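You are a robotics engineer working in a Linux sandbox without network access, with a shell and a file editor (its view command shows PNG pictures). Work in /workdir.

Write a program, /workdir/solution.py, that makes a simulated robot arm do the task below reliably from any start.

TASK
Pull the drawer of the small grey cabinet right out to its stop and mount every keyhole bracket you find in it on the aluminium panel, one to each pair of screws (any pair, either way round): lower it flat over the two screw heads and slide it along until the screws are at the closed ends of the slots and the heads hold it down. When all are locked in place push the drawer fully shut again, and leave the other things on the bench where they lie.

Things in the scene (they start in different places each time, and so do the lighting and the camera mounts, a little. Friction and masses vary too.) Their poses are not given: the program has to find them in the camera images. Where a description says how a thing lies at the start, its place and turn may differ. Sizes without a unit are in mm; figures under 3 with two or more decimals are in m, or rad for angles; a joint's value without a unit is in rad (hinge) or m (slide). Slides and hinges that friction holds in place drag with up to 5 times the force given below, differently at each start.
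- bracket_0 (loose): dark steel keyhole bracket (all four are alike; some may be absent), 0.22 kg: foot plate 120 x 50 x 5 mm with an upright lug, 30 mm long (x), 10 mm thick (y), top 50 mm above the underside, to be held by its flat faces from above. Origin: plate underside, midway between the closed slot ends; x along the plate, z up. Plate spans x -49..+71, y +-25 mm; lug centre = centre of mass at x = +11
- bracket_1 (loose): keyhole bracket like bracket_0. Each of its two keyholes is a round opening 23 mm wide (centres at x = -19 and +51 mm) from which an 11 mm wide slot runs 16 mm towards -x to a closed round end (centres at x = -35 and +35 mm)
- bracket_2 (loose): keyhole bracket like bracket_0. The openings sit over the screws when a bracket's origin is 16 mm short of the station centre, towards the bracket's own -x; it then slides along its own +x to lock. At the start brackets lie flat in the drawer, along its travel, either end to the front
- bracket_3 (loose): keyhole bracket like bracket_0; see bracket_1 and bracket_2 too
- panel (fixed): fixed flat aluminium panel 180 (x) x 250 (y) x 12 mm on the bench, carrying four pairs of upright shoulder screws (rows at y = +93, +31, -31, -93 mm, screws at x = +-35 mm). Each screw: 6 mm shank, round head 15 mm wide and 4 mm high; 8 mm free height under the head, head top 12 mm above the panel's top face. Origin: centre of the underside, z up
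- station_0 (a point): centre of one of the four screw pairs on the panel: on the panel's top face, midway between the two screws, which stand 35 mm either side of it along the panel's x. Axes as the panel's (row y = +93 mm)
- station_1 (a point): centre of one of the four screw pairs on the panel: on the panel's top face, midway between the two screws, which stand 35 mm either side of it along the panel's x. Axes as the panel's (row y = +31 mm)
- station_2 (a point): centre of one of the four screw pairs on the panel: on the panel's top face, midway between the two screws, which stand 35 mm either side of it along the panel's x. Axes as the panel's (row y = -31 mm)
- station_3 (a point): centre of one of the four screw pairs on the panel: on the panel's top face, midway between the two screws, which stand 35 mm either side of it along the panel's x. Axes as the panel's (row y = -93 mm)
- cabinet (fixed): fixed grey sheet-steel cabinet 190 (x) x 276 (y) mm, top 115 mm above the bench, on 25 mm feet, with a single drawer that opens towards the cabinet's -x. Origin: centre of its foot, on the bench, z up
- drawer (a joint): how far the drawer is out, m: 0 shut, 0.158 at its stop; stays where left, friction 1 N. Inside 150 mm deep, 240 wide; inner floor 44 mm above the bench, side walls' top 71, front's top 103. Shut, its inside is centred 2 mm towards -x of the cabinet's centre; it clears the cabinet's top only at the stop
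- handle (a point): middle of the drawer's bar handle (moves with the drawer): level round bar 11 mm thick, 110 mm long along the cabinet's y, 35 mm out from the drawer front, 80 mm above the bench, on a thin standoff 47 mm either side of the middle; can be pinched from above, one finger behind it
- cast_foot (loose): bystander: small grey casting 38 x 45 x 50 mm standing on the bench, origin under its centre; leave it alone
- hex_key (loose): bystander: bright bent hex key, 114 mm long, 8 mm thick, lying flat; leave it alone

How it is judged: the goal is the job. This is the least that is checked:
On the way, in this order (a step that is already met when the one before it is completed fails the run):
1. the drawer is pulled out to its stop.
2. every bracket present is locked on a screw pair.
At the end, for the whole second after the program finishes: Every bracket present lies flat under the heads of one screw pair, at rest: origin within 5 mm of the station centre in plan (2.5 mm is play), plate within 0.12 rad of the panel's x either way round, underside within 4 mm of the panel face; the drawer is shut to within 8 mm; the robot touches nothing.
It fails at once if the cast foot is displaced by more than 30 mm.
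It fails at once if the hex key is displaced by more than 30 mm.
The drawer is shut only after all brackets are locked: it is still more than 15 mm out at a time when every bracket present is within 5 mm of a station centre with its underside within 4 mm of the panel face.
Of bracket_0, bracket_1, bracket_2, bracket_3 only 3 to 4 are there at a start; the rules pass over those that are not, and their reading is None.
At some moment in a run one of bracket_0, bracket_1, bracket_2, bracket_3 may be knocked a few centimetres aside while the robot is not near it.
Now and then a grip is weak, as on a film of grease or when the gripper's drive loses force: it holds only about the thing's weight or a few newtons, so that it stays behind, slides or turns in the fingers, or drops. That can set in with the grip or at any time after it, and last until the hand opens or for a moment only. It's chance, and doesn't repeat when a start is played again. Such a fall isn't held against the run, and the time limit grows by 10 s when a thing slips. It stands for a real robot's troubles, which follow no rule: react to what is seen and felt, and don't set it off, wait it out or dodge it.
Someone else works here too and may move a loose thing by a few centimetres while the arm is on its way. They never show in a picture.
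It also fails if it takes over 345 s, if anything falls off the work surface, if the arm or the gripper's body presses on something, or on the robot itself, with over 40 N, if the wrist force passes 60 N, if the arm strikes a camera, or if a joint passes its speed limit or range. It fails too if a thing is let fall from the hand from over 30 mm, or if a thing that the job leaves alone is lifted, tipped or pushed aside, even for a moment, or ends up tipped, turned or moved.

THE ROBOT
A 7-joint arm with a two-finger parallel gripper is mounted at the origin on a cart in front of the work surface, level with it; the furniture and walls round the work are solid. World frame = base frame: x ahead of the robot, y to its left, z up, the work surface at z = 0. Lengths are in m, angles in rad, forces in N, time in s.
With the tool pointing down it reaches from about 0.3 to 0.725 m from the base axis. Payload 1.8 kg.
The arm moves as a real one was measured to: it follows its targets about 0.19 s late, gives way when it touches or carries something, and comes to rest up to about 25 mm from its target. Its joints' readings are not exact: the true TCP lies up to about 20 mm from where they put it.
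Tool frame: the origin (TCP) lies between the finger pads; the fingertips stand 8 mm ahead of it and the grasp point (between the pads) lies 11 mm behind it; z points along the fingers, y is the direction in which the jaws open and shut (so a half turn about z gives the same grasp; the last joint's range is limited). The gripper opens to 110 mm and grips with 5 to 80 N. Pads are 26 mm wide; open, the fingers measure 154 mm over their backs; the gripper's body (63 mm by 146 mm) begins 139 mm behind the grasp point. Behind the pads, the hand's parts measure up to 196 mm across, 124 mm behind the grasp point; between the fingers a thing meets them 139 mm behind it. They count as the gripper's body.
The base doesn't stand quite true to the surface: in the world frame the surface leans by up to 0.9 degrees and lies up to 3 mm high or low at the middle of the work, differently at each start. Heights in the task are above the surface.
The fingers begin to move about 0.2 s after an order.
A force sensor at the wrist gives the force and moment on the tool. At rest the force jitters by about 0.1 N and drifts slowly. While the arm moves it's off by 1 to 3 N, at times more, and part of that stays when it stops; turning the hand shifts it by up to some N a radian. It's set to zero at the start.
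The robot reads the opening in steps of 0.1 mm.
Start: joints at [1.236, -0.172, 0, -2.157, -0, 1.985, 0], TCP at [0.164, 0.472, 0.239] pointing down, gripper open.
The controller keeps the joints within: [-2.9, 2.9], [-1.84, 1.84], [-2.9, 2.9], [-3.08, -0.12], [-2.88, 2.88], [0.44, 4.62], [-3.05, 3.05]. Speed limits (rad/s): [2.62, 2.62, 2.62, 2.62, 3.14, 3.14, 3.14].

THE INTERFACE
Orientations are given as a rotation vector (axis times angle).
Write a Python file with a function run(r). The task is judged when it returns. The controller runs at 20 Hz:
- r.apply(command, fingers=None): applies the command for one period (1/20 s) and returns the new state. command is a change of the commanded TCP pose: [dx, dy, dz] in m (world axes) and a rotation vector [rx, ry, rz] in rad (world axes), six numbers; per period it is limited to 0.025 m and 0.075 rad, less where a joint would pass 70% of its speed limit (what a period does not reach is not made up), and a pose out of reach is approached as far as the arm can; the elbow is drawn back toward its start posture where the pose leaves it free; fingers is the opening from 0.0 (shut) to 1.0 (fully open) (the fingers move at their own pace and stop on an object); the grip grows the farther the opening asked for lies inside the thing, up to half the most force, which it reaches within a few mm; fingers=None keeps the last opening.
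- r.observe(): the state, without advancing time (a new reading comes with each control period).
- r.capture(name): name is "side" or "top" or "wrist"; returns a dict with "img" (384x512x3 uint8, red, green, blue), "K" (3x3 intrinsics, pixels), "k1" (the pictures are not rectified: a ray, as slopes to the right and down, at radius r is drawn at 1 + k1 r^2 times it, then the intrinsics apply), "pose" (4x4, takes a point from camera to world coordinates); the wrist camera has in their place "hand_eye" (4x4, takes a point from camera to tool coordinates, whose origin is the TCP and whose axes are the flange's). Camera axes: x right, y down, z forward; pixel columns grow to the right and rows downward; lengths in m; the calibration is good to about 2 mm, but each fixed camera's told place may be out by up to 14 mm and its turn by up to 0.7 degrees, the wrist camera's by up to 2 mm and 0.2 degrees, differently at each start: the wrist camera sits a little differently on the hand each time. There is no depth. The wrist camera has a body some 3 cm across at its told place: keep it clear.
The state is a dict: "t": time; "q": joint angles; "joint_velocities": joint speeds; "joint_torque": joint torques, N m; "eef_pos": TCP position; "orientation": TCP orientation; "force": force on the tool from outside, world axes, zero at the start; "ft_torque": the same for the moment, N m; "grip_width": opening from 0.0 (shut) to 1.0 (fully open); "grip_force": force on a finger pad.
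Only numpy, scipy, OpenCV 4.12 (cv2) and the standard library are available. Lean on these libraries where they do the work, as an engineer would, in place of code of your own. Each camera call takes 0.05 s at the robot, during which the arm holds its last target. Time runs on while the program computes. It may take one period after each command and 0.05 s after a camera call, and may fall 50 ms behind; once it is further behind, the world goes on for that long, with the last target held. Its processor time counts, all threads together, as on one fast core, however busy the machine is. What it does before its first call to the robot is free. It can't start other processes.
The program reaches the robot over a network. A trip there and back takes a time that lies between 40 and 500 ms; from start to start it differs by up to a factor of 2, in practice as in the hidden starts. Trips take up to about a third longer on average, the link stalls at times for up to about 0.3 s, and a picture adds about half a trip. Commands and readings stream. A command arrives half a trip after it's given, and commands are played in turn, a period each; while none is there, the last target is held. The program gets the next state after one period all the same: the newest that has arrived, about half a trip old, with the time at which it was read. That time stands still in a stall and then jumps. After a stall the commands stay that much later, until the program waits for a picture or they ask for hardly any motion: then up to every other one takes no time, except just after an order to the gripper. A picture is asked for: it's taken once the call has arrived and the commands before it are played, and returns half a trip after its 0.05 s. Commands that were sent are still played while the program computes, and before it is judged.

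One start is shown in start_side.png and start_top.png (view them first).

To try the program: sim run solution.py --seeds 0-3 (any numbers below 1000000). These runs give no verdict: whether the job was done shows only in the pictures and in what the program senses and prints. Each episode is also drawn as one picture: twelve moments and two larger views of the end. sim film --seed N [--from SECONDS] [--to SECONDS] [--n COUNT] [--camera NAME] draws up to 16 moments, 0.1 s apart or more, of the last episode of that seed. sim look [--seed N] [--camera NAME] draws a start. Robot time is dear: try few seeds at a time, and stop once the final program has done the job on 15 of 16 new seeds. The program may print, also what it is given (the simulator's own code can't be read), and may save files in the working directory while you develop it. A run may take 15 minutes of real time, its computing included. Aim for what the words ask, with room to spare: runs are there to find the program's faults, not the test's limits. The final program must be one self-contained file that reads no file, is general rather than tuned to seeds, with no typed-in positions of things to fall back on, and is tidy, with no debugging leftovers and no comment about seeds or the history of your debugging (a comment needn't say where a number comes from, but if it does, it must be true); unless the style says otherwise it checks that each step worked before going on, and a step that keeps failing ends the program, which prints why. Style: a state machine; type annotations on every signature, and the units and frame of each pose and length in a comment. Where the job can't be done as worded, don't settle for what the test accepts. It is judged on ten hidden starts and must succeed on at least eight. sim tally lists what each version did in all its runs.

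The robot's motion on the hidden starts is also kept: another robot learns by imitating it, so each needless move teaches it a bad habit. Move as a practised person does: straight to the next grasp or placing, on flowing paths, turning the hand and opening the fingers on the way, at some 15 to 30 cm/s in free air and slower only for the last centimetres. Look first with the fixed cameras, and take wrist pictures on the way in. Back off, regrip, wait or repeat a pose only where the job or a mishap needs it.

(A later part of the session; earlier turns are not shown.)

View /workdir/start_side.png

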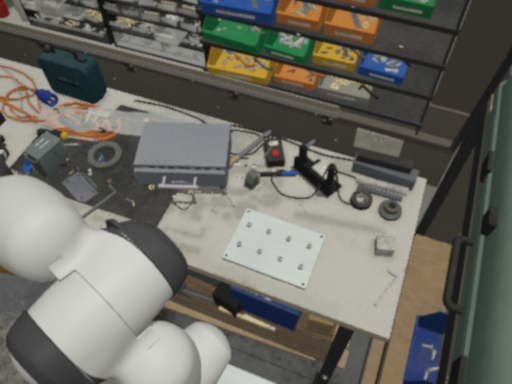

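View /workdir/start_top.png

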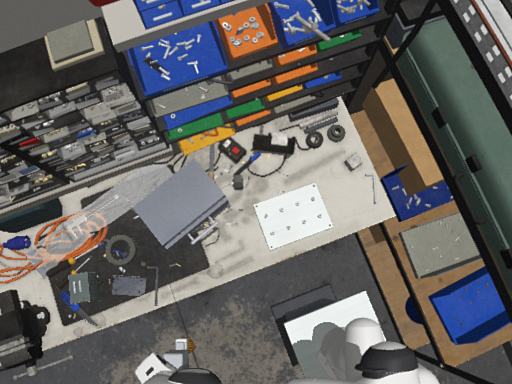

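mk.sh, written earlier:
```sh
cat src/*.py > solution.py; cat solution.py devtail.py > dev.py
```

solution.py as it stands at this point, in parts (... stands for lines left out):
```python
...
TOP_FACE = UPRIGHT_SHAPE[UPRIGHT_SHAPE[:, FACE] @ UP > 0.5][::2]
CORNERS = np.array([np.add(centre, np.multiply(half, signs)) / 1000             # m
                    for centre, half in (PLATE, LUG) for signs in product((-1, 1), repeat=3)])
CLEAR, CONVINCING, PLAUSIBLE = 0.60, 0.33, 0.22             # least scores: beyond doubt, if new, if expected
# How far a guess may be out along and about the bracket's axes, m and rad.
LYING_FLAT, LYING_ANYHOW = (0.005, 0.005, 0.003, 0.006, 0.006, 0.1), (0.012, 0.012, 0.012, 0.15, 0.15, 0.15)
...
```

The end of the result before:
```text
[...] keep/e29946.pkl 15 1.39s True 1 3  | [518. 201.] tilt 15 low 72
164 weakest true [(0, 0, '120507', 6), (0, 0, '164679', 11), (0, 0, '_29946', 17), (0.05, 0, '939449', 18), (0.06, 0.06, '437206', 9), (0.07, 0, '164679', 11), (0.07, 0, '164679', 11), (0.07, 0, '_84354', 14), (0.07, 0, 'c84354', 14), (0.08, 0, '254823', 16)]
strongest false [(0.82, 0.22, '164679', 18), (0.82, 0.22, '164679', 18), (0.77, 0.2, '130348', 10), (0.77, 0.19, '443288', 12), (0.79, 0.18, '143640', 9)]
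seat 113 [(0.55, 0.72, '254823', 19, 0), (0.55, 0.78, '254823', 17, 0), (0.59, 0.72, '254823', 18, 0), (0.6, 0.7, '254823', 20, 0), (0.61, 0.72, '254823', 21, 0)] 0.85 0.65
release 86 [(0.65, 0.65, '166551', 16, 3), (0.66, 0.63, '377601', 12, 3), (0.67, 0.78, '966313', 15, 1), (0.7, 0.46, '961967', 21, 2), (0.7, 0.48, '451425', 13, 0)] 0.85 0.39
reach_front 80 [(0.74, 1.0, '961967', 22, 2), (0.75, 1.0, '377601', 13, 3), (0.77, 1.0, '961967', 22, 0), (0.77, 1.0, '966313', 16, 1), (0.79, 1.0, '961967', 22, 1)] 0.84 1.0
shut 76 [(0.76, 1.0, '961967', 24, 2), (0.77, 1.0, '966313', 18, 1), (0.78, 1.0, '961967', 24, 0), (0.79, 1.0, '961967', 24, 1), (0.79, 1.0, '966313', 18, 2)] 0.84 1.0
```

```bash
cd /workdir; sed -i 's/= 0.60, 0.33, 0.22 /= 0.60, 0.37, 0.22 /' src/40_things.py; sh mk.sh; wc -l solution.py; awk 'length>120' solution.py; cat src/50_job.py | head -330
```

```bash
cd /workdir; tail -n +331 src/50_job.py; sed -n '/^# -* arm/,$p' src/10_arm.py
```

```bash
cd /workdir; sim run drop.py --seeds 9,15,16,17 | grep -v " st "
```

```text
1448 solution.py
            near = cv2.rectangle(np.zeros(together.shape, np.uint8), np.subtract(place, slack), np.add(place, slack), 1, -1)
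        edges = sum(beside(ends, x, 0, cell) + beside(sides, 0.005, y, cell) for x, y in ((-0.085, -0.138), (0.095, 0.137)))
        found, bracket = fit(view, silhouette(view, shape, guess), guess, doubt, (1.5, 1, 1) if distant else (4, 2.5, 1.5))
        if -0.028 < along < 0.006 and abs(y) < 0.011 and abs(z) < 0.005 and abs(local[0, 0]) > 0.96 and local[2, 2] > 0.995:
        if not self.reach_in(Leg(self.at_handle(self.drawn, 0.04), 0.15), Leg(self.at_handle(self.drawn, -0.005), 0.08)):
        arm.move(Leg(pushing(self.drawn - 0.005), 0.08, 2 * inward), Leg(pushing(min(0.02, self.drawn)), 0.17, 3 * inward),


# ---------------------------------------------------------------- the job

POINTING_DOWN = pose(rotvec=(np.pi, 0, 0))      # tool frame in the frame of an upright thing
OPENING, WIDE_OPENING = 0.028, 0.044            # m, round the handle or a lug, and round a stray's lug
FINGERTIPS = 0.008                              # m ahead of the TCP
GRIP_HEIGHT = 0.023                             # m, TCP above the underside of a held bracket
LOOK_HEIGHT = 0.062                             # m, TCP above the grasp for the last look
EDGE_GRIP = 0.016                               # m from the plate's middle to the TCP, when held by an edge
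SETTING_ROLL = 0.88                             # rad; from this slant a bracket on its edge sinks upright
MAX_TILT = 0.6                                  # rad from the vertical at which the hand will grasp
WEIGHT = 2.2                                    # N, of a bracket
LOCKED, ENTERED = 0.011, -0.005                 # m along a bracket's x, from a station's centre to its lug
PUSHING = 0.0185                                # m from the TCP to the handle as the fingers' edges push it
SHUT_WITHIN = 0.004                             # m
TRIES = 4                                       # of one step, for one bracket
TIME_LIMIT = 325.0                              # s


def grasp_frame(bracket: Array, max_tilt: float) -> Array:
    """For a bracket pose (world, m), a frame (world, m) where the TCP holds it: on the lug, or on
    the upper edge if it has toppled. Its z points at the hand, at most `max_tilt` (rad) from up."""
    frame = bracket @ pose(UP * GRIP_HEIGHT)
    if on_its_side(bracket):
        side = np.sign(bracket[2, 1])
        frame = bracket @ pose((0, side * EDGE_GRIP, 0.0025), (-side * np.pi / 2, 0, 0))
    axis = np.cross(frame[:3, 2], UP)
    excess = max(0.0, np.arctan2(norm(axis), frame[2, 2]) - max_tilt)
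    return twisted(frame, np.r_[np.zeros(3), axis * excess / (norm(axis) + 1e-9)])


class State(Enum):
    SURVEY = auto()
    GRASP_HANDLE = auto()
    PULL = auto()
    APPROACH = auto()
    GRASP = auto()
    CARRY = auto()
    SEAT = auto()
    SLIDE = auto()
    RELEASE = auto()
    FIND = auto()
    GRASP_EDGE = auto()
    STAND_UP = auto()
    REACH_FRONT = auto()
    SHUT = auto()
    WITHDRAW = auto()
    DONE = auto()


class GiveUp(Exception):
    """A step keeps failing."""


class Job:
    """The state machine: each state's method does one step, checks it and names the next state."""

    def __init__(self, robot: Any) -> None:
        self.robot, self.arm = robot, Arm(robot)
        self.cabinet = self.panel = np.eye(4)   # poses, world, m; set by SURVEY
        self.panel_from_top = np.eye(4)         # its pose as the top camera has it, world, m
        self.panel_measured = False             # whether the wrist camera has seen it
        self.drawn = 0.0                        # m that the drawer is out
        self.count = 3                          # brackets known to be there
        self.loose: list[Array] = []            # poses of the brackets waiting, world, m
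        self.locked: dict[int, Array] = {}      # by station: bracket pose, panel frame, m
        self.target = np.eye(4)                 # pose of the bracket to grasp, world, m
        self.held = np.eye(4)                   # pose of the bracket in the fingers, tool frame, m
        self.station = 0                        # index into STATION_ROWS of where it goes
        self.felt_home = False                  # whether the last slide ended against the screws
        self.failures: Counter[str] = Counter()

    def run(self) -> None:
        steps: dict[State, Callable[[], State]] = {
            State.SURVEY: self.survey, State.GRASP_HANDLE: self.grasp_handle, State.PULL: self.pull,
            State.APPROACH: self.approach, State.GRASP: self.grasp, State.CARRY: self.carry,
            State.SEAT: self.seat, State.SLIDE: self.slide, State.RELEASE: self.release,
            State.FIND: self.find, State.GRASP_EDGE: self.grasp_edge, State.STAND_UP: self.stand_up,
            State.REACH_FRONT: self.reach_front, State.SHUT: self.shut, State.WITHDRAW: self.withdraw}
        state = State.SURVEY
        while state is not State.DONE:
            if self.arm.state["t"] > TIME_LIMIT:
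                raise GiveUp(f"out of time in {state.name}")
            state = steps[state]()
        print(f"done: {len(self.locked)} brackets locked, drawer shut")

    def retry(self, trouble: str, state: State) -> State:
        """Note a failed step and go on with the given state, unless it keeps failing."""
        self.failures[trouble] += 1
        if self.failures[trouble] > TRIES:
            raise GiveUp(trouble)
        print(f"{self.arm.state['t']:.1f} s: {trouble}")
        return state

    # ------------------------------------------------ geometry

    def at_handle(self, out: float, above: float = 0.0, yaw: float = np.pi / 2) -> Array:
        """TCP pose (world, m) `out` from and `above` the shut drawer's handle (m, cabinet axes)."""
        return self.cabinet @ pose(HANDLE + (-out, 0, above), UP * yaw) @ POINTING_DOWN

    def in_drawer(self, bracket: Array) -> bool:
        """Whether a bracket pose (world, m) is flat on the open drawer's floor."""
        local = inv(self.cabinet @ pose(OPEN_FLOOR)) @ bracket
        return bool(np.all(abs(local[:3, 3]) < (*DRAWER_HALF_SIZE, 0.008)) and local[2, 2] > 0.995)

    def gap_under(self, bracket: Array) -> float:
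        """How far (m) a bracket at a pose (world, m) is above the cabinet, drawer, panel or bench."""
        x, y, z = transform(inv(self.cabinet) @ bracket, CORNERS).T
        if abs(y.mean()) < 0.15 and x.mean() > -0.101 - TRAVEL:
            beneath = np.select([x > -0.078, x < -0.09 - TRAVEL], [0.115, 0.103], OPEN_FLOOR[2])
            return float(np.min(z - beneath))
        corners = transform(inv(self.panel) @ bracket, CORNERS)
        return float(np.min(corners[:, 2] - PANEL_TOP * np.all(abs(corners[:, :2]) < (0.088, 0.123), axis=1)))

    def believable(self, stray: Fit) -> bool:
        """Whether a fit is good enough, given how it would lie. The drawer's walls mimic a toppled plate."""
        score, bracket = stray
        at_drawer, gap = apart(bracket, self.cabinet @ pose(OPEN_FLOOR)) < 0.17, self.gap_under(bracket)
        if on_its_side(bracket):
            return score > CLEAR or (score > (0.52 if at_drawer else 0.4) and abs(gap) < 0.017)
        return score > CLEAR or (score > 0.4 and -0.017 < gap < (0.11 if at_drawer else 0.03))

    def on_screws(self, bracket: Array) -> tuple[int, bool] | None:
        """If a bracket pose (world, m) is down over a pair of screws: the station, and whether it is locked."""
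        local = inv(self.panel) @ bracket @ pose((-LOCKED, 0, 0))
        station = int(np.argmin(abs(local[1, 3] - np.array(STATION_ROWS))))
        x, y, z = local[:3, 3] - (0, STATION_ROWS[station], PANEL_TOP)      # m from the station, panel axes
        along = x * np.sign(local[0, 0])
        if -0.028 < along < 0.006 and abs(y) < 0.011 and abs(z) < 0.005 and abs(local[0, 0]) > 0.96 and local[2, 2] > 0.995:
            return station, bool(along > -0.0015 and abs(y) < 0.005)
        return None

    def unhooking(self, bracket: Array) -> Array:
        """Shift (m, world) that gets a bracket at a pose (world, m) out from under the drawer or a screw's head."""
        corners = transform(inv(self.cabinet) @ bracket, CORNERS)
        side = np.sign(corners[:, 1].mean())
        if corners[:, 2].min() < 0.025 and np.min(side * corners[:, 1]) < 0.143:
            return self.cabinet[:3, 1] * side * (0.143 - np.min(side * corners[:, 1]))
        heads = transform(inv(bracket) @ self.panel, PANEL_DOTS[:8])        # m, bracket frame
        heads = heads[(heads[:, 2] > 0.007) & (heads[:, 2] < 0.018)]
        if not len(heads):
            return np.zeros(3)
        # The shortest slide that runs into no shank and ends clear of all the heads.
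        ways = np.radians(np.arange(0, 360, 10))
        slides = np.arange(0, 0.13, 0.001)[:, None, None] * np.c_[np.cos(ways), np.sin(ways), 0 * ways]
        room = room_beside(heads - slides[..., None, :]).min(-1)
        freed = (room > 0.009) & (np.minimum.accumulate(room) >= min(0.0015, room[0, 0]))
        return bracket[:3, :3] @ slides[np.unravel_index(freed.argmax(), freed.shape)]

    def at_station(self, along: float, above: float) -> Array:
        """TCP pose (world, m) that has the held bracket's lug `along` its own x from the station's
        centre and its underside `above` the panel's face (m)."""
        place = self.panel @ pose((0, STATION_ROWS[self.station], PANEL_TOP + above))
        if self.held[0, 0] < 0:
            place = place @ HALF_TURN
        return place @ pose((along, 0, 0)) @ inv(self.held)

    def over(self, place: Array, height: float) -> Array:
        """TCP pose (world, m) at a height (m) on the z of a frame (world, m), camera away from the base."""
        heading = place[:2, 3] / norm(place[:2, 3]) + 0.2 * self.arm.reference[:2, 0]
        facing = place if place[:2, 0] @ heading > 0 else place @ HALF_TURN
        return facing @ pose(UP * height) @ POINTING_DOWN

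    def free_station(self) -> int:
        """The station to fill next: of those needed nearest the drawer, the farthest from it."""
        free = []
        for station in set(range(len(STATION_ROWS))) - set(self.locked):
            centre = self.panel @ pose((0, STATION_ROWS[station], 0))       # world, m
            covered = any(apart(centre, bracket) < 0.05 for bracket in self.loose)
            free.append((covered, apart(centre, self.cabinet), station))
        needed = sorted(free)[:self.count - len(self.locked)]
        return max([entry for entry in needed if not entry[0]] or needed)[2]

    def clear_place(self, lean: float) -> Array:
        """A pose (world, m) with room to stand a bracket up while the hand leans to its +y (1) or -y (-1)."""
        taken = [transform(inv(self.cabinet) @ bracket, CORNERS)[:, 1] for bracket in self.loose]
        lanes = np.linspace(-0.084, 0.084, 43)              # m, cabinet y
        room = np.minimum(abs(lanes[:, None] - np.concatenate([[-0.12, 0.12], *taken])).min(1), 0.07)
        if room.max() < 0.045 and not self.locked:          # a full drawer: between the empty panel's screws
            return self.panel @ pose((0, -lean * 0.037, PANEL_TOP))
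        return self.cabinet @ pose(OPEN_FLOOR + (-0.002, lanes[room.argmax()], 0))

    def route(self, start: Array, goal: Array, hang: float, push: Vec = (0.0, 0.0, 0.0)) -> list[Leg]:
        """Legs of an arc from one TCP pose to above another (world, m). It keeps what hangs `hang` (m)
        below the TCP clear of the drawer and of the lugs; `push` as in `Leg`."""
        whole = twist_between(start, goal)
        if norm(whole[:2]) < 0.02 and norm(whole[3:]) < 0.25:
            return [Leg(shifted(start, UP * max(0.0, whole[2])), 0.18, push), Leg(goal, 0.18, push)]
        shares = np.linspace(0, 1, 41)
        points = start[:3, 3] + np.outer(shares, whole[:3])
        by_drawer = abs(transform(inv(self.cabinet), points)[:, 1]) < 0.185
        floor = hang + np.where(by_drawer, self.cabinet[2, 3] + 0.121, self.panel[2, 3] + 0.095 - 0.018 * shares)
        corners = [0, *(k + int(by_drawer[k + 1]) for k in np.flatnonzero(np.diff(by_drawer))), -1]
        return [Leg(shifted(twisted(start, whole * shares[k]), UP * max(0.0, floor[k] - points[k, 2])),
                    CRUISE if k else 0.2, push) for k in corners]

    # ------------------------------------------------ senses

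    def bump_guard(self, newtons: float) -> Callable[[], bool]:
        """A test of whether the upward force has since changed by this much."""
        before = self.arm.force[2]

        def bumped() -> bool:
            return abs(self.arm.force[2] - before) > newtons

        return bumped

    def empty_handed(self) -> bool:
        return self.arm.width < 0.003 and self.arm.state["grip_force"] < 2

    def reach_in(self, *legs: Leg) -> bool:
        """Bring the fingers down along the legs. False if something is in their way."""
        arm, bumped = self.arm, self.bump_guard(7.0)

        def there() -> bool:
            return norm(arm.error(arm.reference)[:3]) < 0.005

        if arm.move(*legs, until=bumped) and arm.hold(0.9, there):
            return True
        arm.ease_off()
        return False

    def pinch(self) -> bool:
        """Close the fingers. True if they stop on something as thick as the handle or a lug."""
        arm = self.arm
        widths: dict[float, float] = {}                     # m, by the time of the reading

        def stopped() -> bool:
            widths[arm.state["t"]] = arm.width
            recent = list(widths.values())[-3:]
            return arm.width < 0.016 and (arm.state["grip_force"] > 30 or np.ptp(recent) < 0.0003)

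        arm.opening = 0.0
        return arm.hold(1.5, stopped) and not self.empty_handed()

    def take_hold(self) -> bool:
        """Come down on the target and pinch it. True if it is then in the fingers."""
        arm, place = self.arm, grasp_frame(self.target, MAX_TILT)
        height = min(0.049, norm(place[:3, 3] - arm.reference[:3, 3]))      # m before the grasp to be in line
        if not (self.reach_in(Leg(self.over(place, height), 0.15), Leg(self.over(place, 0.0), 0.11)) and self.pinch()):
            return False
        self.loose = [other for other in self.loose if other is not self.target]
        # The pads square it up and centre it; its place and swing between them stay as they were.
        gripped = self.over(grasp_frame(self.target, np.pi), 0.0)
        seen = inv(arm.tcp) @ gripped
        self.held = pose(seen[:3, 3] * (1, 0, 1), rotvec_of(seen) * (0, 1, 0)) @ inv(gripped) @ self.target
        return True

    def let_go(self) -> None:
        """Stop pushing and open the fingers, without moving what they held."""
        arm = self.arm

        def opened() -> bool:
            return arm.width > 0.015

        arm.opening = OPENING
        arm.ease_off()
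        arm.give_way()
        if not arm.hold(3.0, opened):
            raise GiveUp("the fingers do not open")

    def see_panel(self, view: View) -> bool:
        """Measure the panel anew. False if too little of it shows."""
        panel = locate_panel(view, self.panel, 0.015 if self.panel_measured else 0.03)
        if panel is not None:
            self.panel, self.panel_measured = panel, True
        return panel is not None

    def see_drawer(self, view: View) -> None:
        """Take stock of the brackets that lie flat in the drawer."""
        inside = distinct(view, flat_brackets(view, self.cabinet @ pose(OPEN_FLOOR), DRAWER_HALF_SIZE))
        outside = [old for old in self.loose
                   if not self.in_drawer(old) and all(apart(old, new) > 0.04 for new in inside)]
        self.loose = inside + outside
        self.count = min(len(STATION_ROWS), max(self.count, len(inside) + len(self.locked)))

    def see_cabinet(self, view: View, outline: Array) -> None:
        """Measure the cabinet anew, if enough of it shows."""
        cabinet = locate_cabinet(view, outline, self.cabinet, 0.012)
        if cabinet is not None:
            self.cabinet = cabinet

    def see_locked(self, view: View, panel: Array) -> bool:
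        """Check the mounted brackets in a picture that has the panel at the given pose (world, m).
        False if any is not locked; it is then entered as loose."""
        before, self.locked = self.locked, {}
        for station, local in before.items():
            expected = panel @ local
            if view.sees(view.project(transform(expected, TOP_FACE[:, PLACE]))).mean() < 0.35:
                self.locked[station] = local
                continue
            score, bracket = fit_bracket(view, MOUNTED_SHAPE, [expected], LYING_FLAT)
            if score < CLEAR:
                guesses = (expected, nearby(view, MOUNTED_SHAPE, expected))
                score, bracket = fit_bracket(view, MOUNTED_SHAPE, guesses, LYING_FLAT)
            if score > CONVINCING:
                self.file(self.panel @ inv(panel) @ bracket)
            else:
                self.loose.append(self.panel @ local)
        return len(self.locked) == len(before)

    def locked_from_above(self) -> bool:
        """Check the mounted brackets with the top camera, while the arm is at the cabinet."""
        shot = self.robot.capture("top")
        return self.see_locked(View(shot, shot["pose"]), self.panel_from_top)

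    def see_everything(self, view: View) -> None:
        """Take stock of the brackets from the drawer to the panel, however they lie."""
        drawer = self.cabinet @ pose(OPEN_FLOOR)
        if apart(self.arm.tcp, self.panel) < 0.2 and self.see_panel(view):
            self.see_locked(view, self.panel)
        known = [self.panel @ local for local in self.locked.values()]
        strays = [bracket for bracket in self.loose if not self.in_drawer(bracket)]
        fits: list[Fit] = []
        self.loose = [bracket for bracket in self.loose if self.in_drawer(bracket)]
        if apart(self.arm.tcp, drawer) < 0.14:
            self.see_cabinet(view, OPEN_OUTLINE)
            fits = flat_brackets(view, self.cabinet @ pose(OPEN_FLOOR), DRAWER_HALF_SIZE)
            self.loose = distinct(view, fits, least=0.45)
        known += self.loose
        blank_out(view, known)
        fits += [refit_stray(view, (bracket, nearby(view, WHOLE_SHAPE, bracket)), self.panel) for bracket in strays]

        dx, dy = drawer[:2, 3] - self.panel[:2, 3]
        for guess, height in ((tilted_guesses, 0.025), (toppled_guesses, 0.025), (tilted_guesses, 0.08)):
            corridor = pose(self.panel[:3, 3] + (dx / 2, dy / 2, height), UP * np.arctan2(dy, dx))    # world, m
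            certain = known + distinct(view, fits, known, CLEAR)
            if len(certain) < self.count:
                fits += [refit_stray(view, frames, self.panel)
```

```text
                         for frames in guess(view, corridor, (np.hypot(dx, dy) / 2 + 0.26, 0.135), certain)]
        for bracket in distinct(view, list(filter(self.believable, fits)), known):
            if not self.all_found():
                # Its distance is the least certain: it cannot be sunk into what it lies on.
                sight = view.camera[:3, 3] - bracket[:3, 3]
                self.file(shifted(bracket, sight / sight[2] * np.clip(-self.gap_under(bracket), 0, 0.017)))

    def all_found(self) -> bool:
        return len(self.loose) + len(self.locked) >= self.count

    def can_go_on(self) -> bool:
        """Whether no bracket is missing, or at least there is a stray to deal with."""
        return self.all_found() or not all(map(self.in_drawer, self.loose))

    def file(self, bracket: Array) -> None:
        """Enter a bracket pose (world, m) as locked or as loose."""
        seat = self.on_screws(bracket)
        if seat and seat[1]:
            self.locked[seat[0]] = inv(self.panel) @ bracket
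        else:
            self.loose.append(bracket)

    # ------------------------------------------------ states

    def survey(self) -> State:
        shots = [self.robot.capture(name) for name in ("top", "side")]
        views = [View(shot, shot["pose"]) for shot in shots]
        (cabinet_score, cabinets), (panel_score, panels) = spot_cabinet(views), spot_panel(views)
        if min(cabinet_score, panel_score) < 0.2:
            return self.retry("the fixed cameras do not show the cabinet and the panel", State.SURVEY)
        self.cabinet, self.panel = (twisted(top, twist_between(top, side) / 2) for top, side in (cabinets, panels))
        self.panel_from_top = trim_panel(views[0], panels[0])
        return State.GRASP_HANDLE

    def grasp_handle(self) -> State:
        arm = self.arm
        arm.opening = OPENING
        arm.move(Leg(self.at_handle(self.drawn, 0.075)))
        if not self.drawn:
            cabinet = locate_cabinet(arm.look(), SHUT_OUTLINE, self.cabinet, 0.045)
            if cabinet is None:
                return self.retry("the wrist camera does not show the cabinet", State.GRASP_HANDLE)
            # Much of what the first look was out by holds for the panel too.
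            self.panel, self.cabinet = shifted(self.panel, cabinet[:3, 3] - self.cabinet[:3, 3]), cabinet
        if not self.reach_in(Leg(self.at_handle(self.drawn, 0.04), 0.15), Leg(self.at_handle(self.drawn, -0.005), 0.08)):
            return self.retry("the fingers do not get round the handle", State.GRASP_HANDLE)
        if not self.pinch():
            return self.retry("the handle is not between the fingers", State.GRASP_HANDLE)
        return State.PULL

    def pull(self) -> State:
        arm, outward = self.arm, -self.cabinet[:3, 0]
        shut_at, free = arm.tcp[:3, 3] - outward * self.drawn, arm.force    # m and N, world
        pinched = arm.width                                 # m; a weak grip may be prised open

        def at_stop() -> bool:
            self.drawn = float((arm.tcp[:3, 3] - shut_at) @ outward) - (arm.width - pinched) / 2
            return self.drawn > TRAVEL - 0.007 and arm.speed < 0.005 and (free - arm.force) @ outward > 6.5

        arm.give_way(*np.eye(3))
        arm.move(Leg(self.at_handle(max(self.drawn, TRAVEL - 0.025), -0.005), 0.17, 3 * outward),
                 Leg(self.at_handle(TRAVEL - 0.003, -0.005), 0.05, 4 * outward),
                 Leg(self.at_handle(TRAVEL + 0.003, -0.005), 0.025, 11 * outward), until=at_stop)
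        opened = arm.hold(1.5, at_stop) and not self.empty_handed()
        self.let_go()
        if not opened:
            return self.retry("the drawer did not come out to its stop", State.GRASP_HANDLE)
        self.see_drawer(arm.look())
        return State.APPROACH

    def approach(self) -> State:
        arm = self.arm
        if len(self.locked) >= self.count:
            return State.REACH_FRONT if self.drawn > SHUT_WITHIN else State.WITHDRAW
        if not self.loose:
            return State.FIND
        # Strays come first, as they may be in the way; after a failure, another stray has its turn.
        waiting = sorted((apart(bracket, self.panel), k) for k, bracket in enumerate(self.loose))
        strays = [k for _, k in waiting if not self.in_drawer(self.loose[k])]
        aim = self.loose[strays[self.failures.total() % len(strays)] if strays else waiting[0][1]]
        orderly = self.in_drawer(aim) or self.on_screws(aim)
        arm.opening = OPENING if orderly else WIDE_OPENING
        vantage = self.over(grasp_frame(aim, 0.05), LOOK_HEIGHT if orderly else LOOK_HEIGHT + 0.02)
        arm.move(*self.route(arm.reference, vantage, FINGERTIPS))
        view = arm.look()
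        if self.in_drawer(aim):
            self.see_cabinet(view, OPEN_OUTLINE)
            self.see_drawer(view)
        if not self.in_drawer(aim) or not self.all_found():
            self.see_everything(view)
        gaps = [apart(bracket, aim) for bracket in self.loose]
        if min(gaps, default=1.0) > 0.05:
            return self.retry("the bracket is not where it was", State.APPROACH if self.can_go_on() else State.FIND)
        self.target = self.loose[np.argmin(gaps)]
        return State.GRASP_EDGE if on_its_side(self.target) else State.GRASP

    def grasp(self) -> State:
        if not self.take_hold():
            return self.retry("the fingers did not get hold of the lug", State.APPROACH)
        seat = self.on_screws(self.target)
        if seat:
            self.station = seat[0]
            return State.SLIDE
        self.station = self.free_station()
        return State.CARRY

    def carry(self) -> State:
        arm, bumped = self.arm, self.bump_guard(10.0)
        taken_at = self.over(grasp_frame(self.target, MAX_TILT), 0.0)       # TCP pose, world, m

        def weak_at_lift() -> bool:
            return arm.state["grip_force"] < 20 and apart(arm.reference, taken_at) < 0.015

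        def mishap() -> bool:
            return self.empty_handed() or weak_at_lift() or bumped()

        bracket, start = arm.tcp @ self.held, arm.reference
        if self.in_drawer(bracket):                         # rise midway between the drawer's front and the top
            start = shifted(start, self.cabinet[:3, 0] * (OPEN_FLOOR[0] - 0.003 - (inv(self.cabinet) @ bracket)[0, 3]))
        elif self.unhooking(bracket).any():
            start = shifted(start, self.unhooking(bracket))
            arm.move(Leg(start, 0.08, UP * WEIGHT))
        hover = self.at_station(ENTERED, HEAD_HEIGHT + (0.018 if self.panel_measured else 0.028))
        if arm.move(*self.route(start, hover, GRIP_HEIGHT, UP * WEIGHT), Leg(hover, 0.14, UP * WEIGHT), until=mishap):
            return State.SEAT
        if self.empty_handed():
            return self.retry("the bracket slipped out of the fingers", State.FIND)
        if weak_at_lift():
            arm.move(Leg(taken_at, 0.1))
            self.let_go()
            self.loose.append(self.target)
            return self.retry("the grip went weak", State.GRASP)
        arm.ease_off()
        return self.retry("the bracket caught on something", State.CARRY)

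    def seat(self) -> State:
        arm = self.arm
        view = arm.look()
        if self.empty_handed():
            return self.retry("the bracket slipped out of the fingers", State.FIND)
        if not self.see_panel(view):
            self.panel_measured = False
            arm.move(Leg(shifted(arm.reference, UP * 0.03 - self.panel[:3, 0] * 0.02), 0.15, UP * WEIGHT))
            return self.retry("the wrist camera does not show the screws", State.SEAT)
        self.see_locked(view, self.panel)
        score, bracket = held_bracket(view, arm.tcp @ self.held)
        if score > PLAUSIBLE:
            self.held = inv(arm.tcp) @ bracket
        lined_up, down = self.at_station(ENTERED, HEAD_HEIGHT + 0.011), self.at_station(ENTERED, 0.0)
        if apart(arm.tcp, lined_up) > 0.02:
            arm.move(Leg(self.at_station(ENTERED, HEAD_HEIGHT + 0.018), 0.12, UP * WEIGHT))
            return self.retry("the screws are not where they were expected", State.SEAT)

        def seated() -> bool:
            return arm.tcp[2, 3] - down[2, 3] < 0.004

        arm.give_way(UP)
        arm.move(Leg(lined_up, 0.06, UP * WEIGHT), Leg(self.at_station(ENTERED, 0.003), 0.04, UP * WEIGHT),
                 Leg(down, 0.025, UP * -1.5))
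        if arm.hold(0.8, seated) or arm.tcp[2, 3] - down[2, 3] < HEAD_HEIGHT - 0.0045:
            return State.SLIDE
        arm.give_way()
        arm.move(Leg(self.at_station(ENTERED, HEAD_HEIGHT + 0.014), 0.08, UP * WEIGHT))
        return self.retry("the openings did not go over the screw heads", State.SEAT)

    def slide(self) -> State:
        arm, centred = self.arm, self.at_station(LOCKED, 0.0)
        forward, free = (centred @ self.held)[:3, 0], arm.force             # unit vector and N, world

        def past_centre() -> float:
            return float((arm.tcp[:3, 3] - centred[:3, 3]) @ forward)       # m

        def home() -> bool:
            return 0.0 < past_centre() < 0.005 and arm.speed < 0.01 and (free - arm.force) @ forward > 2.5

        arm.give_way(*np.eye(3))
        in_line = self.at_station(max(ENTERED, LOCKED + past_centre()), 0.0)
        arm.move(Leg(in_line, 0.04, -2 * UP), Leg(self.at_station(LOCKED + 0.002, 0.0), 0.04, forward - 3 * UP),
                 Leg(self.at_station(LOCKED + 0.004, 0.0), 0.02, 4.5 * forward - 3 * UP))
        self.felt_home = arm.hold(0.7, home)
        if not self.felt_home and past_centre() < 0.0:      # press it flat, so that it gets under the heads
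            arm.move(Leg(arm.reference, push=8 * forward - 12 * UP))
            arm.hold(0.8, home)
        return State.RELEASE

    def release(self) -> State:
        self.let_go()
        self.locked[self.station] = inv(self.panel) @ self.at_station(LOCKED + 0.002, 0.0) @ self.held
        # A lock that was felt is looked at with the next picture of the panel; any other, now.
        if not self.felt_home or len(self.locked) >= self.count:
            view = self.arm.look()
            self.see_panel(view)
            self.see_locked(view, self.panel)
        if self.station not in self.locked:
            trouble = "the bracket is not locked"
            at_hand = [bracket for bracket in self.loose if apart(bracket, self.arm.tcp) < 0.006]
            if at_hand and not self.failures[trouble]:
                self.target = at_hand[0]
                return self.retry(trouble, State.GRASP)
            return self.retry(trouble, State.APPROACH)
        self.failures.clear()
        return State.APPROACH

    def find(self) -> State:
        """Look for a missing bracket: from above where the hand is, then from farther afield."""
        arm = self.arm
        arm.opening = OPENING
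        arm.give_way()
        drawer, panel = self.cabinet @ pose(OPEN_FLOOR * (1, 1, 0)), self.panel
        between = twisted(drawer, twist_between(drawer, panel) / 2)
        places = sorted((between, drawer, panel), key=partial(apart, arm.tcp))
        vantages = [shifted(arm.reference, UP * max(0.0, panel[2, 3] + 0.14 - arm.reference[2, 3])),
                    *(place @ pose((-0.07, 0, 0.17)) @ POINTING_DOWN for place in places)]
        for vantage in vantages:
            arm.move(Leg(vantage, 0.22))
            self.see_everything(arm.look())
            if self.can_go_on():
                return State.APPROACH
        return self.retry("a bracket is nowhere to be seen", State.APPROACH)

    def grasp_edge(self) -> State:
        if not self.take_hold():
            return self.retry("the fingers did not get hold of the toppled bracket", State.APPROACH)
        return State.STAND_UP

    def stand_up(self) -> State:
        """Set a toppled bracket's lower edge on the drawer's floor, rolled so far that it sinks upright."""
        arm = self.arm
        side = np.sign(inv(self.held)[1, 3])                # of the bracket's y on which the fingers are
        blocked = "something is in the way of standing the bracket up"
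        sidestep = 0.008 * self.failures[blocked] * (-1) ** self.failures[blocked]      # m across the plate
        lane = self.clear_place(side * np.sign(self.held[0, 0])) @ pose((0, sidestep, 0))
        lying = lane if self.held[0, 0] > 0 else lane @ HALF_TURN           # bracket pose, world, m
        edge = np.array([0, -side * 0.025, 0])              # m, bracket frame
        setting = lying @ pose(edge, (side * SETTING_ROLL, 0, 0)) @ pose(-edge) @ inv(self.held)
        taken_at, bumped = arm.reference, self.bump_guard(14.0)             # TCP pose, world, m

        def mishap() -> bool:
            return self.empty_handed() or bumped()

        if not arm.move(*self.route(taken_at, setting, 0.045, UP * WEIGHT), until=mishap):
            if self.empty_handed():
                return self.retry("the bracket slipped out of the fingers", State.FIND)
            arm.move(Leg(taken_at, 0.15))
            self.let_go()
            return self.retry("the toppled bracket is stuck", State.FIND)

        def landed() -> bool:
            return arm.tcp[2, 3] - setting[2, 3] < 0.01 and arm.speed < 0.01

        arm.give_way(*np.eye(3))
        arm.move(Leg(shifted(setting, UP * 0.015), 0.12, UP * WEIGHT), Leg(shifted(setting, UP * -0.003), 0.04),
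                 until=self.bump_guard(9.0))
        if not arm.hold(1.0, landed):
            arm.move(Leg(shifted(setting, UP * 0.06), 0.15, UP * WEIGHT))
            return self.retry(blocked, State.STAND_UP)
        self.let_go()
        arm.move(Leg(arm.reference @ pose(UP * -0.04), 0.08),
                 Leg(shifted(arm.reference @ pose(UP * -0.05), UP * 0.025), 0.15))
        self.loose.append(lying)
        return self.retry("a bracket had toppled and was stood up", State.APPROACH)

    def reach_front(self) -> State:
        start = self.at_handle(self.drawn + PUSHING + 0.016, -0.012, 0.0)
        self.arm.opening = OPENING
        self.arm.move(*self.route(self.arm.reference, start, FINGERTIPS), Leg(start, 0.15))
        if not self.locked_from_above():
            return self.retry("a bracket has come out of its lock", State.APPROACH)
        return State.SHUT

    def shut(self) -> State:
        arm, inward = self.arm, self.cabinet[:3, 0]

        def pushing(out: float, above: float = -0.012) -> Array:
            return self.at_handle(PUSHING + out, above, 0.0)                # lengths as in `at_handle`

        def stopped() -> bool:
            return arm.speed < 0.005

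        arm.give_way(*np.eye(3))
        arm.move(Leg(pushing(self.drawn - 0.005), 0.08, 2 * inward), Leg(pushing(min(0.02, self.drawn)), 0.17, 3 * inward),
                 Leg(pushing(0.002), 0.05, 4 * inward), Leg(pushing(-0.004), 0.025, 11 * inward))
        arm.hold(1.0, stopped)
        arm.move(Leg(pushing(0.012, -0.005), 0.1), Leg(pushing(0.025, 0.04), 0.18))
        arm.give_way()
        view = arm.look()
        self.see_cabinet(view, TOP_OUTLINE)
        outs = np.arange(-0.004, TRAVEL, 0.001)             # m
        scores = match(view, FRONT_OUTLINE, np.array([self.cabinet @ pose((-out, 0, 0)) for out in outs]))
        self.drawn = float(outs[scores.argmax()])
        if self.drawn > SHUT_WITHIN:
            return self.retry("the drawer is not shut", State.REACH_FRONT)
        if not self.locked_from_above():
            return self.retry("a bracket has come out of its lock", State.APPROACH)
        return State.DONE

    def withdraw(self) -> State:
        self.arm.move(Leg(shifted(self.arm.reference, UP * 0.06), 0.18))
        return State.DONE


def run(r: Any) -> None:
    cv2.setNumThreads(1)
    try:
        Job(r).run()
    except GiveUp as reason:
        print(f"gave up: {reason}")
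# ---------------------------------------------------------------- arm

PERIOD = 0.05                                                    # s
FULL_OPENING = 0.110                                             # m
START_JOINTS = np.array([1.236, -0.172, 0, -2.157, 0, 1.985, 0])  # rad
# Modified Denavit-Hartenberg rows: a (m), d (m), sine of the link twist.
LINKS = ((0, 0.333, 0), (0, 0, -1), (0, 0.316, 1), (0.0825, 0, 1),
         (-0.0825, 0.384, -1), (0, 0, 1), (0.088, 0.3403, 1))
FLANGE_BEHIND_TCP = 0.2333                                       # m, along the tool's z
# The arm acts as springs at the joints and at the flange, with dry friction in the joints.
JOINT_STIFFNESS = np.diag([40.0, 30, 50, 25, 35, 25, 10])        # N m / rad
FLANGE_STIFFNESS = np.diag([400.0, 400, 400, 15, 15, 15])        # N / m and N m / rad
JOINT_FRICTION = np.array([0.75, 0.9, 0.62, 0.74, 0.76, 0.53, 0.32])  # N m, the share made up for
HAND_SAG = 4.2                                                   # N, weight the springs carry
ARM_MASS = 4.5                                                   # kg, as felt at the flange
LEAD = 0.06                                                      # s that the target runs ahead
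ELBOW_PULL = 0.036                                               # share of joint 3 undone per period
TRIM_LIMIT = np.array([0.007] * 3 + [0.02] * 3)                  # m and rad, world
CRUISE = 0.27                                                    # m/s
TURN_SPEEDS, JOINT_SPEED = np.array([0.7, 0.7, 1.3]), 1.7        # rad/s: about the world's axes, of a joint
LEVER = np.array([1, 1, 1, 0.1, 0.1, 0.1])                       # makes a twist's rad count as m


def kinematics(joints: Array) -> tuple[Array, Array, Array]:
    """TCP pose (world, m) and the Jacobians of TCP and flange (world axes) at joint angles (rad)."""
    frame, axes, origins = np.eye(4), [], []
    for (a, d, sa), angle in zip(LINKS, joints):
        ca, c, s = 1 - abs(sa), np.cos(angle), np.sin(angle)
        frame = frame @ np.array([[c, -s, 0, a], [s * ca, c * ca, -sa, -d * sa],
                                  [s * sa, c * sa, ca, d * ca], [0, 0, 0, 1]])
        axes.append(frame[:3, 2])
        origins.append(frame[:3, 3])
    at_tcp, at_flange = (
        np.hstack([np.cross(axes, frame[:3, 3] - back * frame[:3, 2] - origins), axes]).T
        for back in (0.0, FLANGE_BEHIND_TCP))
    return frame, at_tcp, at_flange


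@dataclass
class Leg:
    """One straight stretch of a path; it flows into the next."""
    goal: Array                     # TCP pose, world, m
    speed: float = CRUISE           # m/s
    push: Vec = (0.0, 0.0, 0.0)     # N, world: force put on what is held or touched by its end


class Arm:
    """Makes the soft, sticky arm follow a reference pose, and pushes with chosen forces."""

    def __init__(self, robot: Any) -> None:
        self.robot = robot
        self.state: dict[str, Any] = robot.observe()
        self.joints = START_JOINTS.copy()           # rad, joint angles of the reference
        self.reference = kinematics(self.joints)[0]  # where the TCP should be, world, m
        self.commanded = self.reference             # the controller's target, world, m
        self.history = deque([self.reference] * 11, maxlen=11)
        self.forces = deque([np.zeros(3)] * 4, maxlen=4)  # N, world
        self.drag = np.zeros(7)                     # -1..1, the way each joint is being urged
        self.trim = np.zeros(6)                     # learnt offset of the target, world, m and rad
        self.push = np.zeros(3)                     # N, world, force put on what is held or touched
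        self.yielding = np.zeros((6, 6))            # projects a twist on the directions left soft
        self.opening = FULL_OPENING                 # m, asked of the fingers

    @property
    def tcp(self) -> Array:
        """TCP pose as read, world, m."""
        return pose(self.state["eef_pos"], self.state["orientation"])

    @property
    def force(self) -> Array:
        """Smoothed force on the tool, N, world."""
        return np.mean(self.forces, axis=0)

    @property
    def width(self) -> float:
        """Opening as read, m."""
        return self.state["grip_width"] * FULL_OPENING

    @property
    def speed(self) -> float:
        """Speed of the TCP as read, m/s, with its turning counted in."""
        return float(norm(LEVER * (kinematics(self.state["q"])[1] @ self.state["joint_velocities"])))

    def give_way(self, *directions: Array) -> None:
        """Stop correcting errors along these orthogonal unit vectors (world); none: correct all."""
        self.yielding = np.zeros((6, 6))
        for direction in directions:
            self.yielding[:3, :3] += np.outer(direction, direction)

    def error(self, wanted: Array) -> Array:
        """Twist (world, m and rad) from the TCP to a pose, without the directions left soft."""
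        twist = twist_between(self.tcp, wanted)
        return twist - self.yielding @ twist

    def step(self, reference: Array, acceleration: Vec = (0.0, 0.0, 0.0)) -> None:
        """Spend one period heading for a TCP pose (world, m) on a path that accelerates so (world, m/s^2)."""
        at, jacobian, flange = kinematics(self.joints)
        inverse = np.linalg.pinv(jacobian)
        motion = inverse @ twist_between(at, reference)
        motion -= ELBOW_PULL * self.joints[2] * (np.eye(7) - inverse @ jacobian)[:, 2]
        self.joints = self.joints + motion

        # The reading is late by a varying time: compare it with the nearest recent reference.
        old, new = self.error(self.history[0]), self.error(self.history[-3])
        span = (new - old) * LEVER
        error = old + (new - old) * np.clip(-(old * LEVER) @ span / (span @ span + 1e-12), 0, 1)
        calm = 1 / (1 + span @ span / 0.02 ** 2)
        joint_error = inverse @ error
        joint_error -= np.clip(joint_error, -0.0005, 0.0005)
        self.drag = np.clip(self.drag + np.clip((motion + 0.25 * calm * joint_error) / 0.002, -0.5, 0.5), -1, 1)
        self.trim = np.clip(self.trim + 0.05 * calm * np.clip(error, -TRIM_LIMIT, TRIM_LIMIT), -TRIM_LIMIT, TRIM_LIMIT)

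        torque = JOINT_FRICTION * self.drag + jacobian[:3].T @ (self.push + UP * HAND_SAG)
        torque += flange[:3].T @ acceleration * ARM_MASS
        stiffness = JOINT_STIFFNESS + flange.T @ FLANGE_STIFFNESS @ flange
        ahead = LEAD / PERIOD * twist_between(self.reference, reference)
        target = twisted(reference, ahead + self.trim + jacobian @ np.linalg.solve(stiffness, torque))
        command = twist_between(self.commanded, target)
        # Stay inside the controller's limits, as what it cuts off is lost.
        command /= max(1.0, norm(command[:3]) / 0.022, norm(command[3:]) / 0.072,
                       np.max(abs(inverse @ command)) / (JOINT_SPEED * PERIOD))
        self.commanded = twisted(self.commanded, command)
        self.reference = reference
        self.history.append(reference)
        self.state = self.robot.apply(command, self.opening / FULL_OPENING)
        self.forces.append(self.state["force"])

    def move(self, *legs: Leg, until: Callable[[], bool] | None = None) -> bool:
        """Follow the legs as one path with rounded corners. False if `until` cut it short."""
        start = self.reference
        knots, times = [np.r_[np.zeros(6), self.push]], [0.0]
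        for leg in legs:
            knots.append(np.r_[twist_between(start, leg.goal), leg.push])
            change = knots[-1] - knots[-2]
            times.append(times[-1] + max(norm(change[:3]) / leg.speed, norm(change[3:6] / TURN_SPEEDS), 1e-3))
        fastest = np.max(norm(np.diff(knots, axis=0)[:, :3], axis=1) / np.maximum(np.diff(times), 0.2))
        half = round((0.15 + 0.7 * fastest) / PERIOD)       # periods spent on half a change of speed
        ticks = np.arange(1 - half, np.ceil(times[-1] / PERIOD) + half) * PERIOD
        window = np.hanning(2 * half + 1)
        path = make_interp_spline(times, knots, k=1)(np.clip(ticks, 0, times[-1]))
        path = convolve1d(path, window / window.sum(), axis=0, mode="nearest")
        accelerations = convolve1d(path[:, :3], np.array([1, -2, 1]) / PERIOD ** 2, axis=0, mode="nearest")
        for point, acceleration in zip(path[1:], accelerations[1:]):
            self.push = point[6:]
            self.step(twisted(start, point[:6]), acceleration)
            if until and until():
                return False
        return True

    def hold(self, seconds: float, until: Callable[[], bool]) -> bool:
        """Keep the reference until a condition is met. False if that takes longer than this."""
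        for _ in range(round(seconds / PERIOD)):
            if until():
                return True
            self.step(self.reference)
        return until()

    def ease_off(self) -> None:
        """Stop pressing on whatever is held or touched."""
        self.move(Leg(shifted(self.reference, self.tcp[:3, 3] - self.reference[:3, 3])))

    def look(self) -> View:
        """Take a wrist picture as the arm slows, so that picture and reading belong together."""
        def slow() -> bool:
            return self.speed < 0.03

        self.step(self.reference)
        self.step(self.reference)
        self.hold(1.0, slow)
        shot = self.robot.capture("wrist")
        self.state = self.robot.observe()
        self.history.extend([self.reference] * 6)
        return View(shot, self.tcp @ shot["hand_eye"])
```

```text
seed 9: ran (101.83 s, 3.82 s of it while the program computed)
  peaks (forces smoothed over 0.04 s; joint_speed as a share of its limit): {'wrist_N': 14.38, 'joint_speed': 0.49}; upsets: ['bracket_3 knocked at 40.5 s']
  printed:
    7.8 pull drawn 156.5 loose 4 cab moved [ 12.4 -15.3   9.5 -17.1  20.7  44.9]
       inject 32 pic 5
    14.1 s: the bracket slipped out of the fingers
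    25.4 s: a bracket had toppled and was stood up
       inject 31 pic 10
    42.6 s: the bracket slipped out of the fingers
    54.4 s: a bracket had toppled and was stood up
       inject 41 pic 15
    71.3 s: the bracket slipped out of the fingers
       inject 10 pic 19
    82.6 s: the bracket slipped out of the fingers
          locked 0:[ 1.6  2.5 -0.3] 1:[ 1.3  1.9 -0.3] 2:[ 1.5 -1.9  0.6] 3:[ 1.2  1.1 -0.8] loose 0 of 4
    99.7 shut drawn -3.0 loose 0
          locked 0:[ 2.5  2.8 -0.7] 1:[ 0.5  2.1 -0.9] 2:[ 1.9 -1.2 -0.2] 3:[ 0.9  1.6 -1.6] loose 0 of 4
    done: 4 brackets locked, drawer shut
    data/run_254823.pkl
seed 15: ran (113.58 s, 4.77 s of it while the program computed)
  peaks (forces smoothed over 0.04 s; joint_speed as a share of its limit): {'wrist_N': 13.52, 'joint_speed': 0.36}; upsets: ['bracket_2 knocked at 35.3 s']
  printed:
    8.7 pull drawn 156.9 loose 4 cab moved [17.8 -5.1 13.   8.6  1.7 48.7]
       inject 37 pic 5
    15.4 s: the bracket slipped out of the fingers
    22.5 s: the bracket slipped out of the fingers
    34.1 s: a bracket had toppled and was stood up
       inject 23 pic 12
    49.7 s: the bracket slipped out of the fingers
    61.9 s: a bracket had toppled and was stood up
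       inject 21 pic 17
    78.0 s: the bracket slipped out of the fingers
       inject 25 pic 21
    94.4 s: the bracket slipped out of the fingers
          locked 0:[ 1.6 -0.  -0.4] 1:[1.6 0.9 0. ] 2:[ 1.6 -1.2 -0.4] 3:[ 1.1 -0.2 -2. ] loose 0 of 4
    111.2 shut drawn -4.0 loose 0
          locked 0:[ 1.7  0.5 -0.3] 1:[1.4 1.1 0.1] 2:[ 1.4 -0.3 -0. ] 3:[ 2.   0.4 -1.9] loose 0 of 4
    done: 4 brackets locked, drawer shut
    data/run_120507.pkl
seed 16: ran (76.73 s, 7.37 s of it while the program computed)
  peaks (forces smoothed over 0.04 s; joint_speed as a share of its limit): {'wrist_N': 15.0, 'joint_speed': 0.36}
  printed:
    7.2 pull drawn 155.7 loose 3 cab moved [ 11.3  -1.3  14.3 -14.3  11.2   6.5]
       inject 24 pic 5
    12.9 s: the bracket slipped out of the fingers
       inject 20 pic 9
    29.9 s: the bracket slipped out of the fingers
       inject 25 pic 13
    48.6 s: the bracket slipped out of the fingers
    59.9 s: a bracket had toppled and was stood up
          locked 1:[ 1.3 -2.   0.2] 2:[ 1.4 -0.7  0.7] 3:[ 1.3  0.3 -1.1] loose 0 of 3
    74.8 shut drawn -3.0 loose 0
          locked 1:[ 2.  -1.5  0.5] 2:[2.  0.2 0.5] 3:[ 0.8  1.  -2.4] loose 0 of 3
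    done: 3 brackets locked, drawer shut
    data/run_29946.pkl
seed 17: ran (101.69 s, 4.92 s of it while the program computed)
  peaks (forces smoothed over 0.04 s; joint_speed as a share of its limit): {'wrist_N': 21.35, 'joint_speed': 0.36}; upsets: ['bracket_2 knocked at 53.5 s']
  printed:
    7.8 pull drawn 157.2 loose 4 cab moved [24.2 -6.4 16.4  4.5 -5.2 10.8]
    12.7 s: the grip went weak
       inject 18 pic 5
       inject 25 pic 7
    25.6 s: the bracket slipped out of the fingers
    29.9 s: the fingers did not get hold of the toppled bracket
    32.8 s: the fingers did not get hold of the toppled bracket
    42.6 s: a bracket had toppled and was stood up
       inject 17 pic 14
    57.9 s: the bracket slipped out of the fingers
    74.7 s: the bracket is not where it was
       inject 11 pic 22
    83.9 s: the bracket slipped out of the fingers
          locked 0:[ 1.7 -2.6 -0.9] 2:[ 1.6 -0.8 -0. ] 1:[ 1.4  1.7 -0.6] 3:[ 1.4  0.2 -0.6] loose 0 of 4
    99.7 shut drawn -3.0 loose 0
          locked 0:[ 1.2 -2.1 -0.9] 2:[ 1.7 -0.3  0.5] 1:[ 1.3  2.  -0.1] 3:[ 1.9  0.5 -0.6] loose 0 of 4
    done: 4 brackets locked, drawer shut
    data/run_193175.pkl
seed 9 drawn, picture: /workdir/pics/film_42_9.png
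seed 15 drawn, picture: /workdir/pics/film_42_15.png
seed 16 drawn, picture: /workdir/pics/film_42_16.png
seed 17 drawn, picture: /workdir/pics/film_42_17.png
4 run
```

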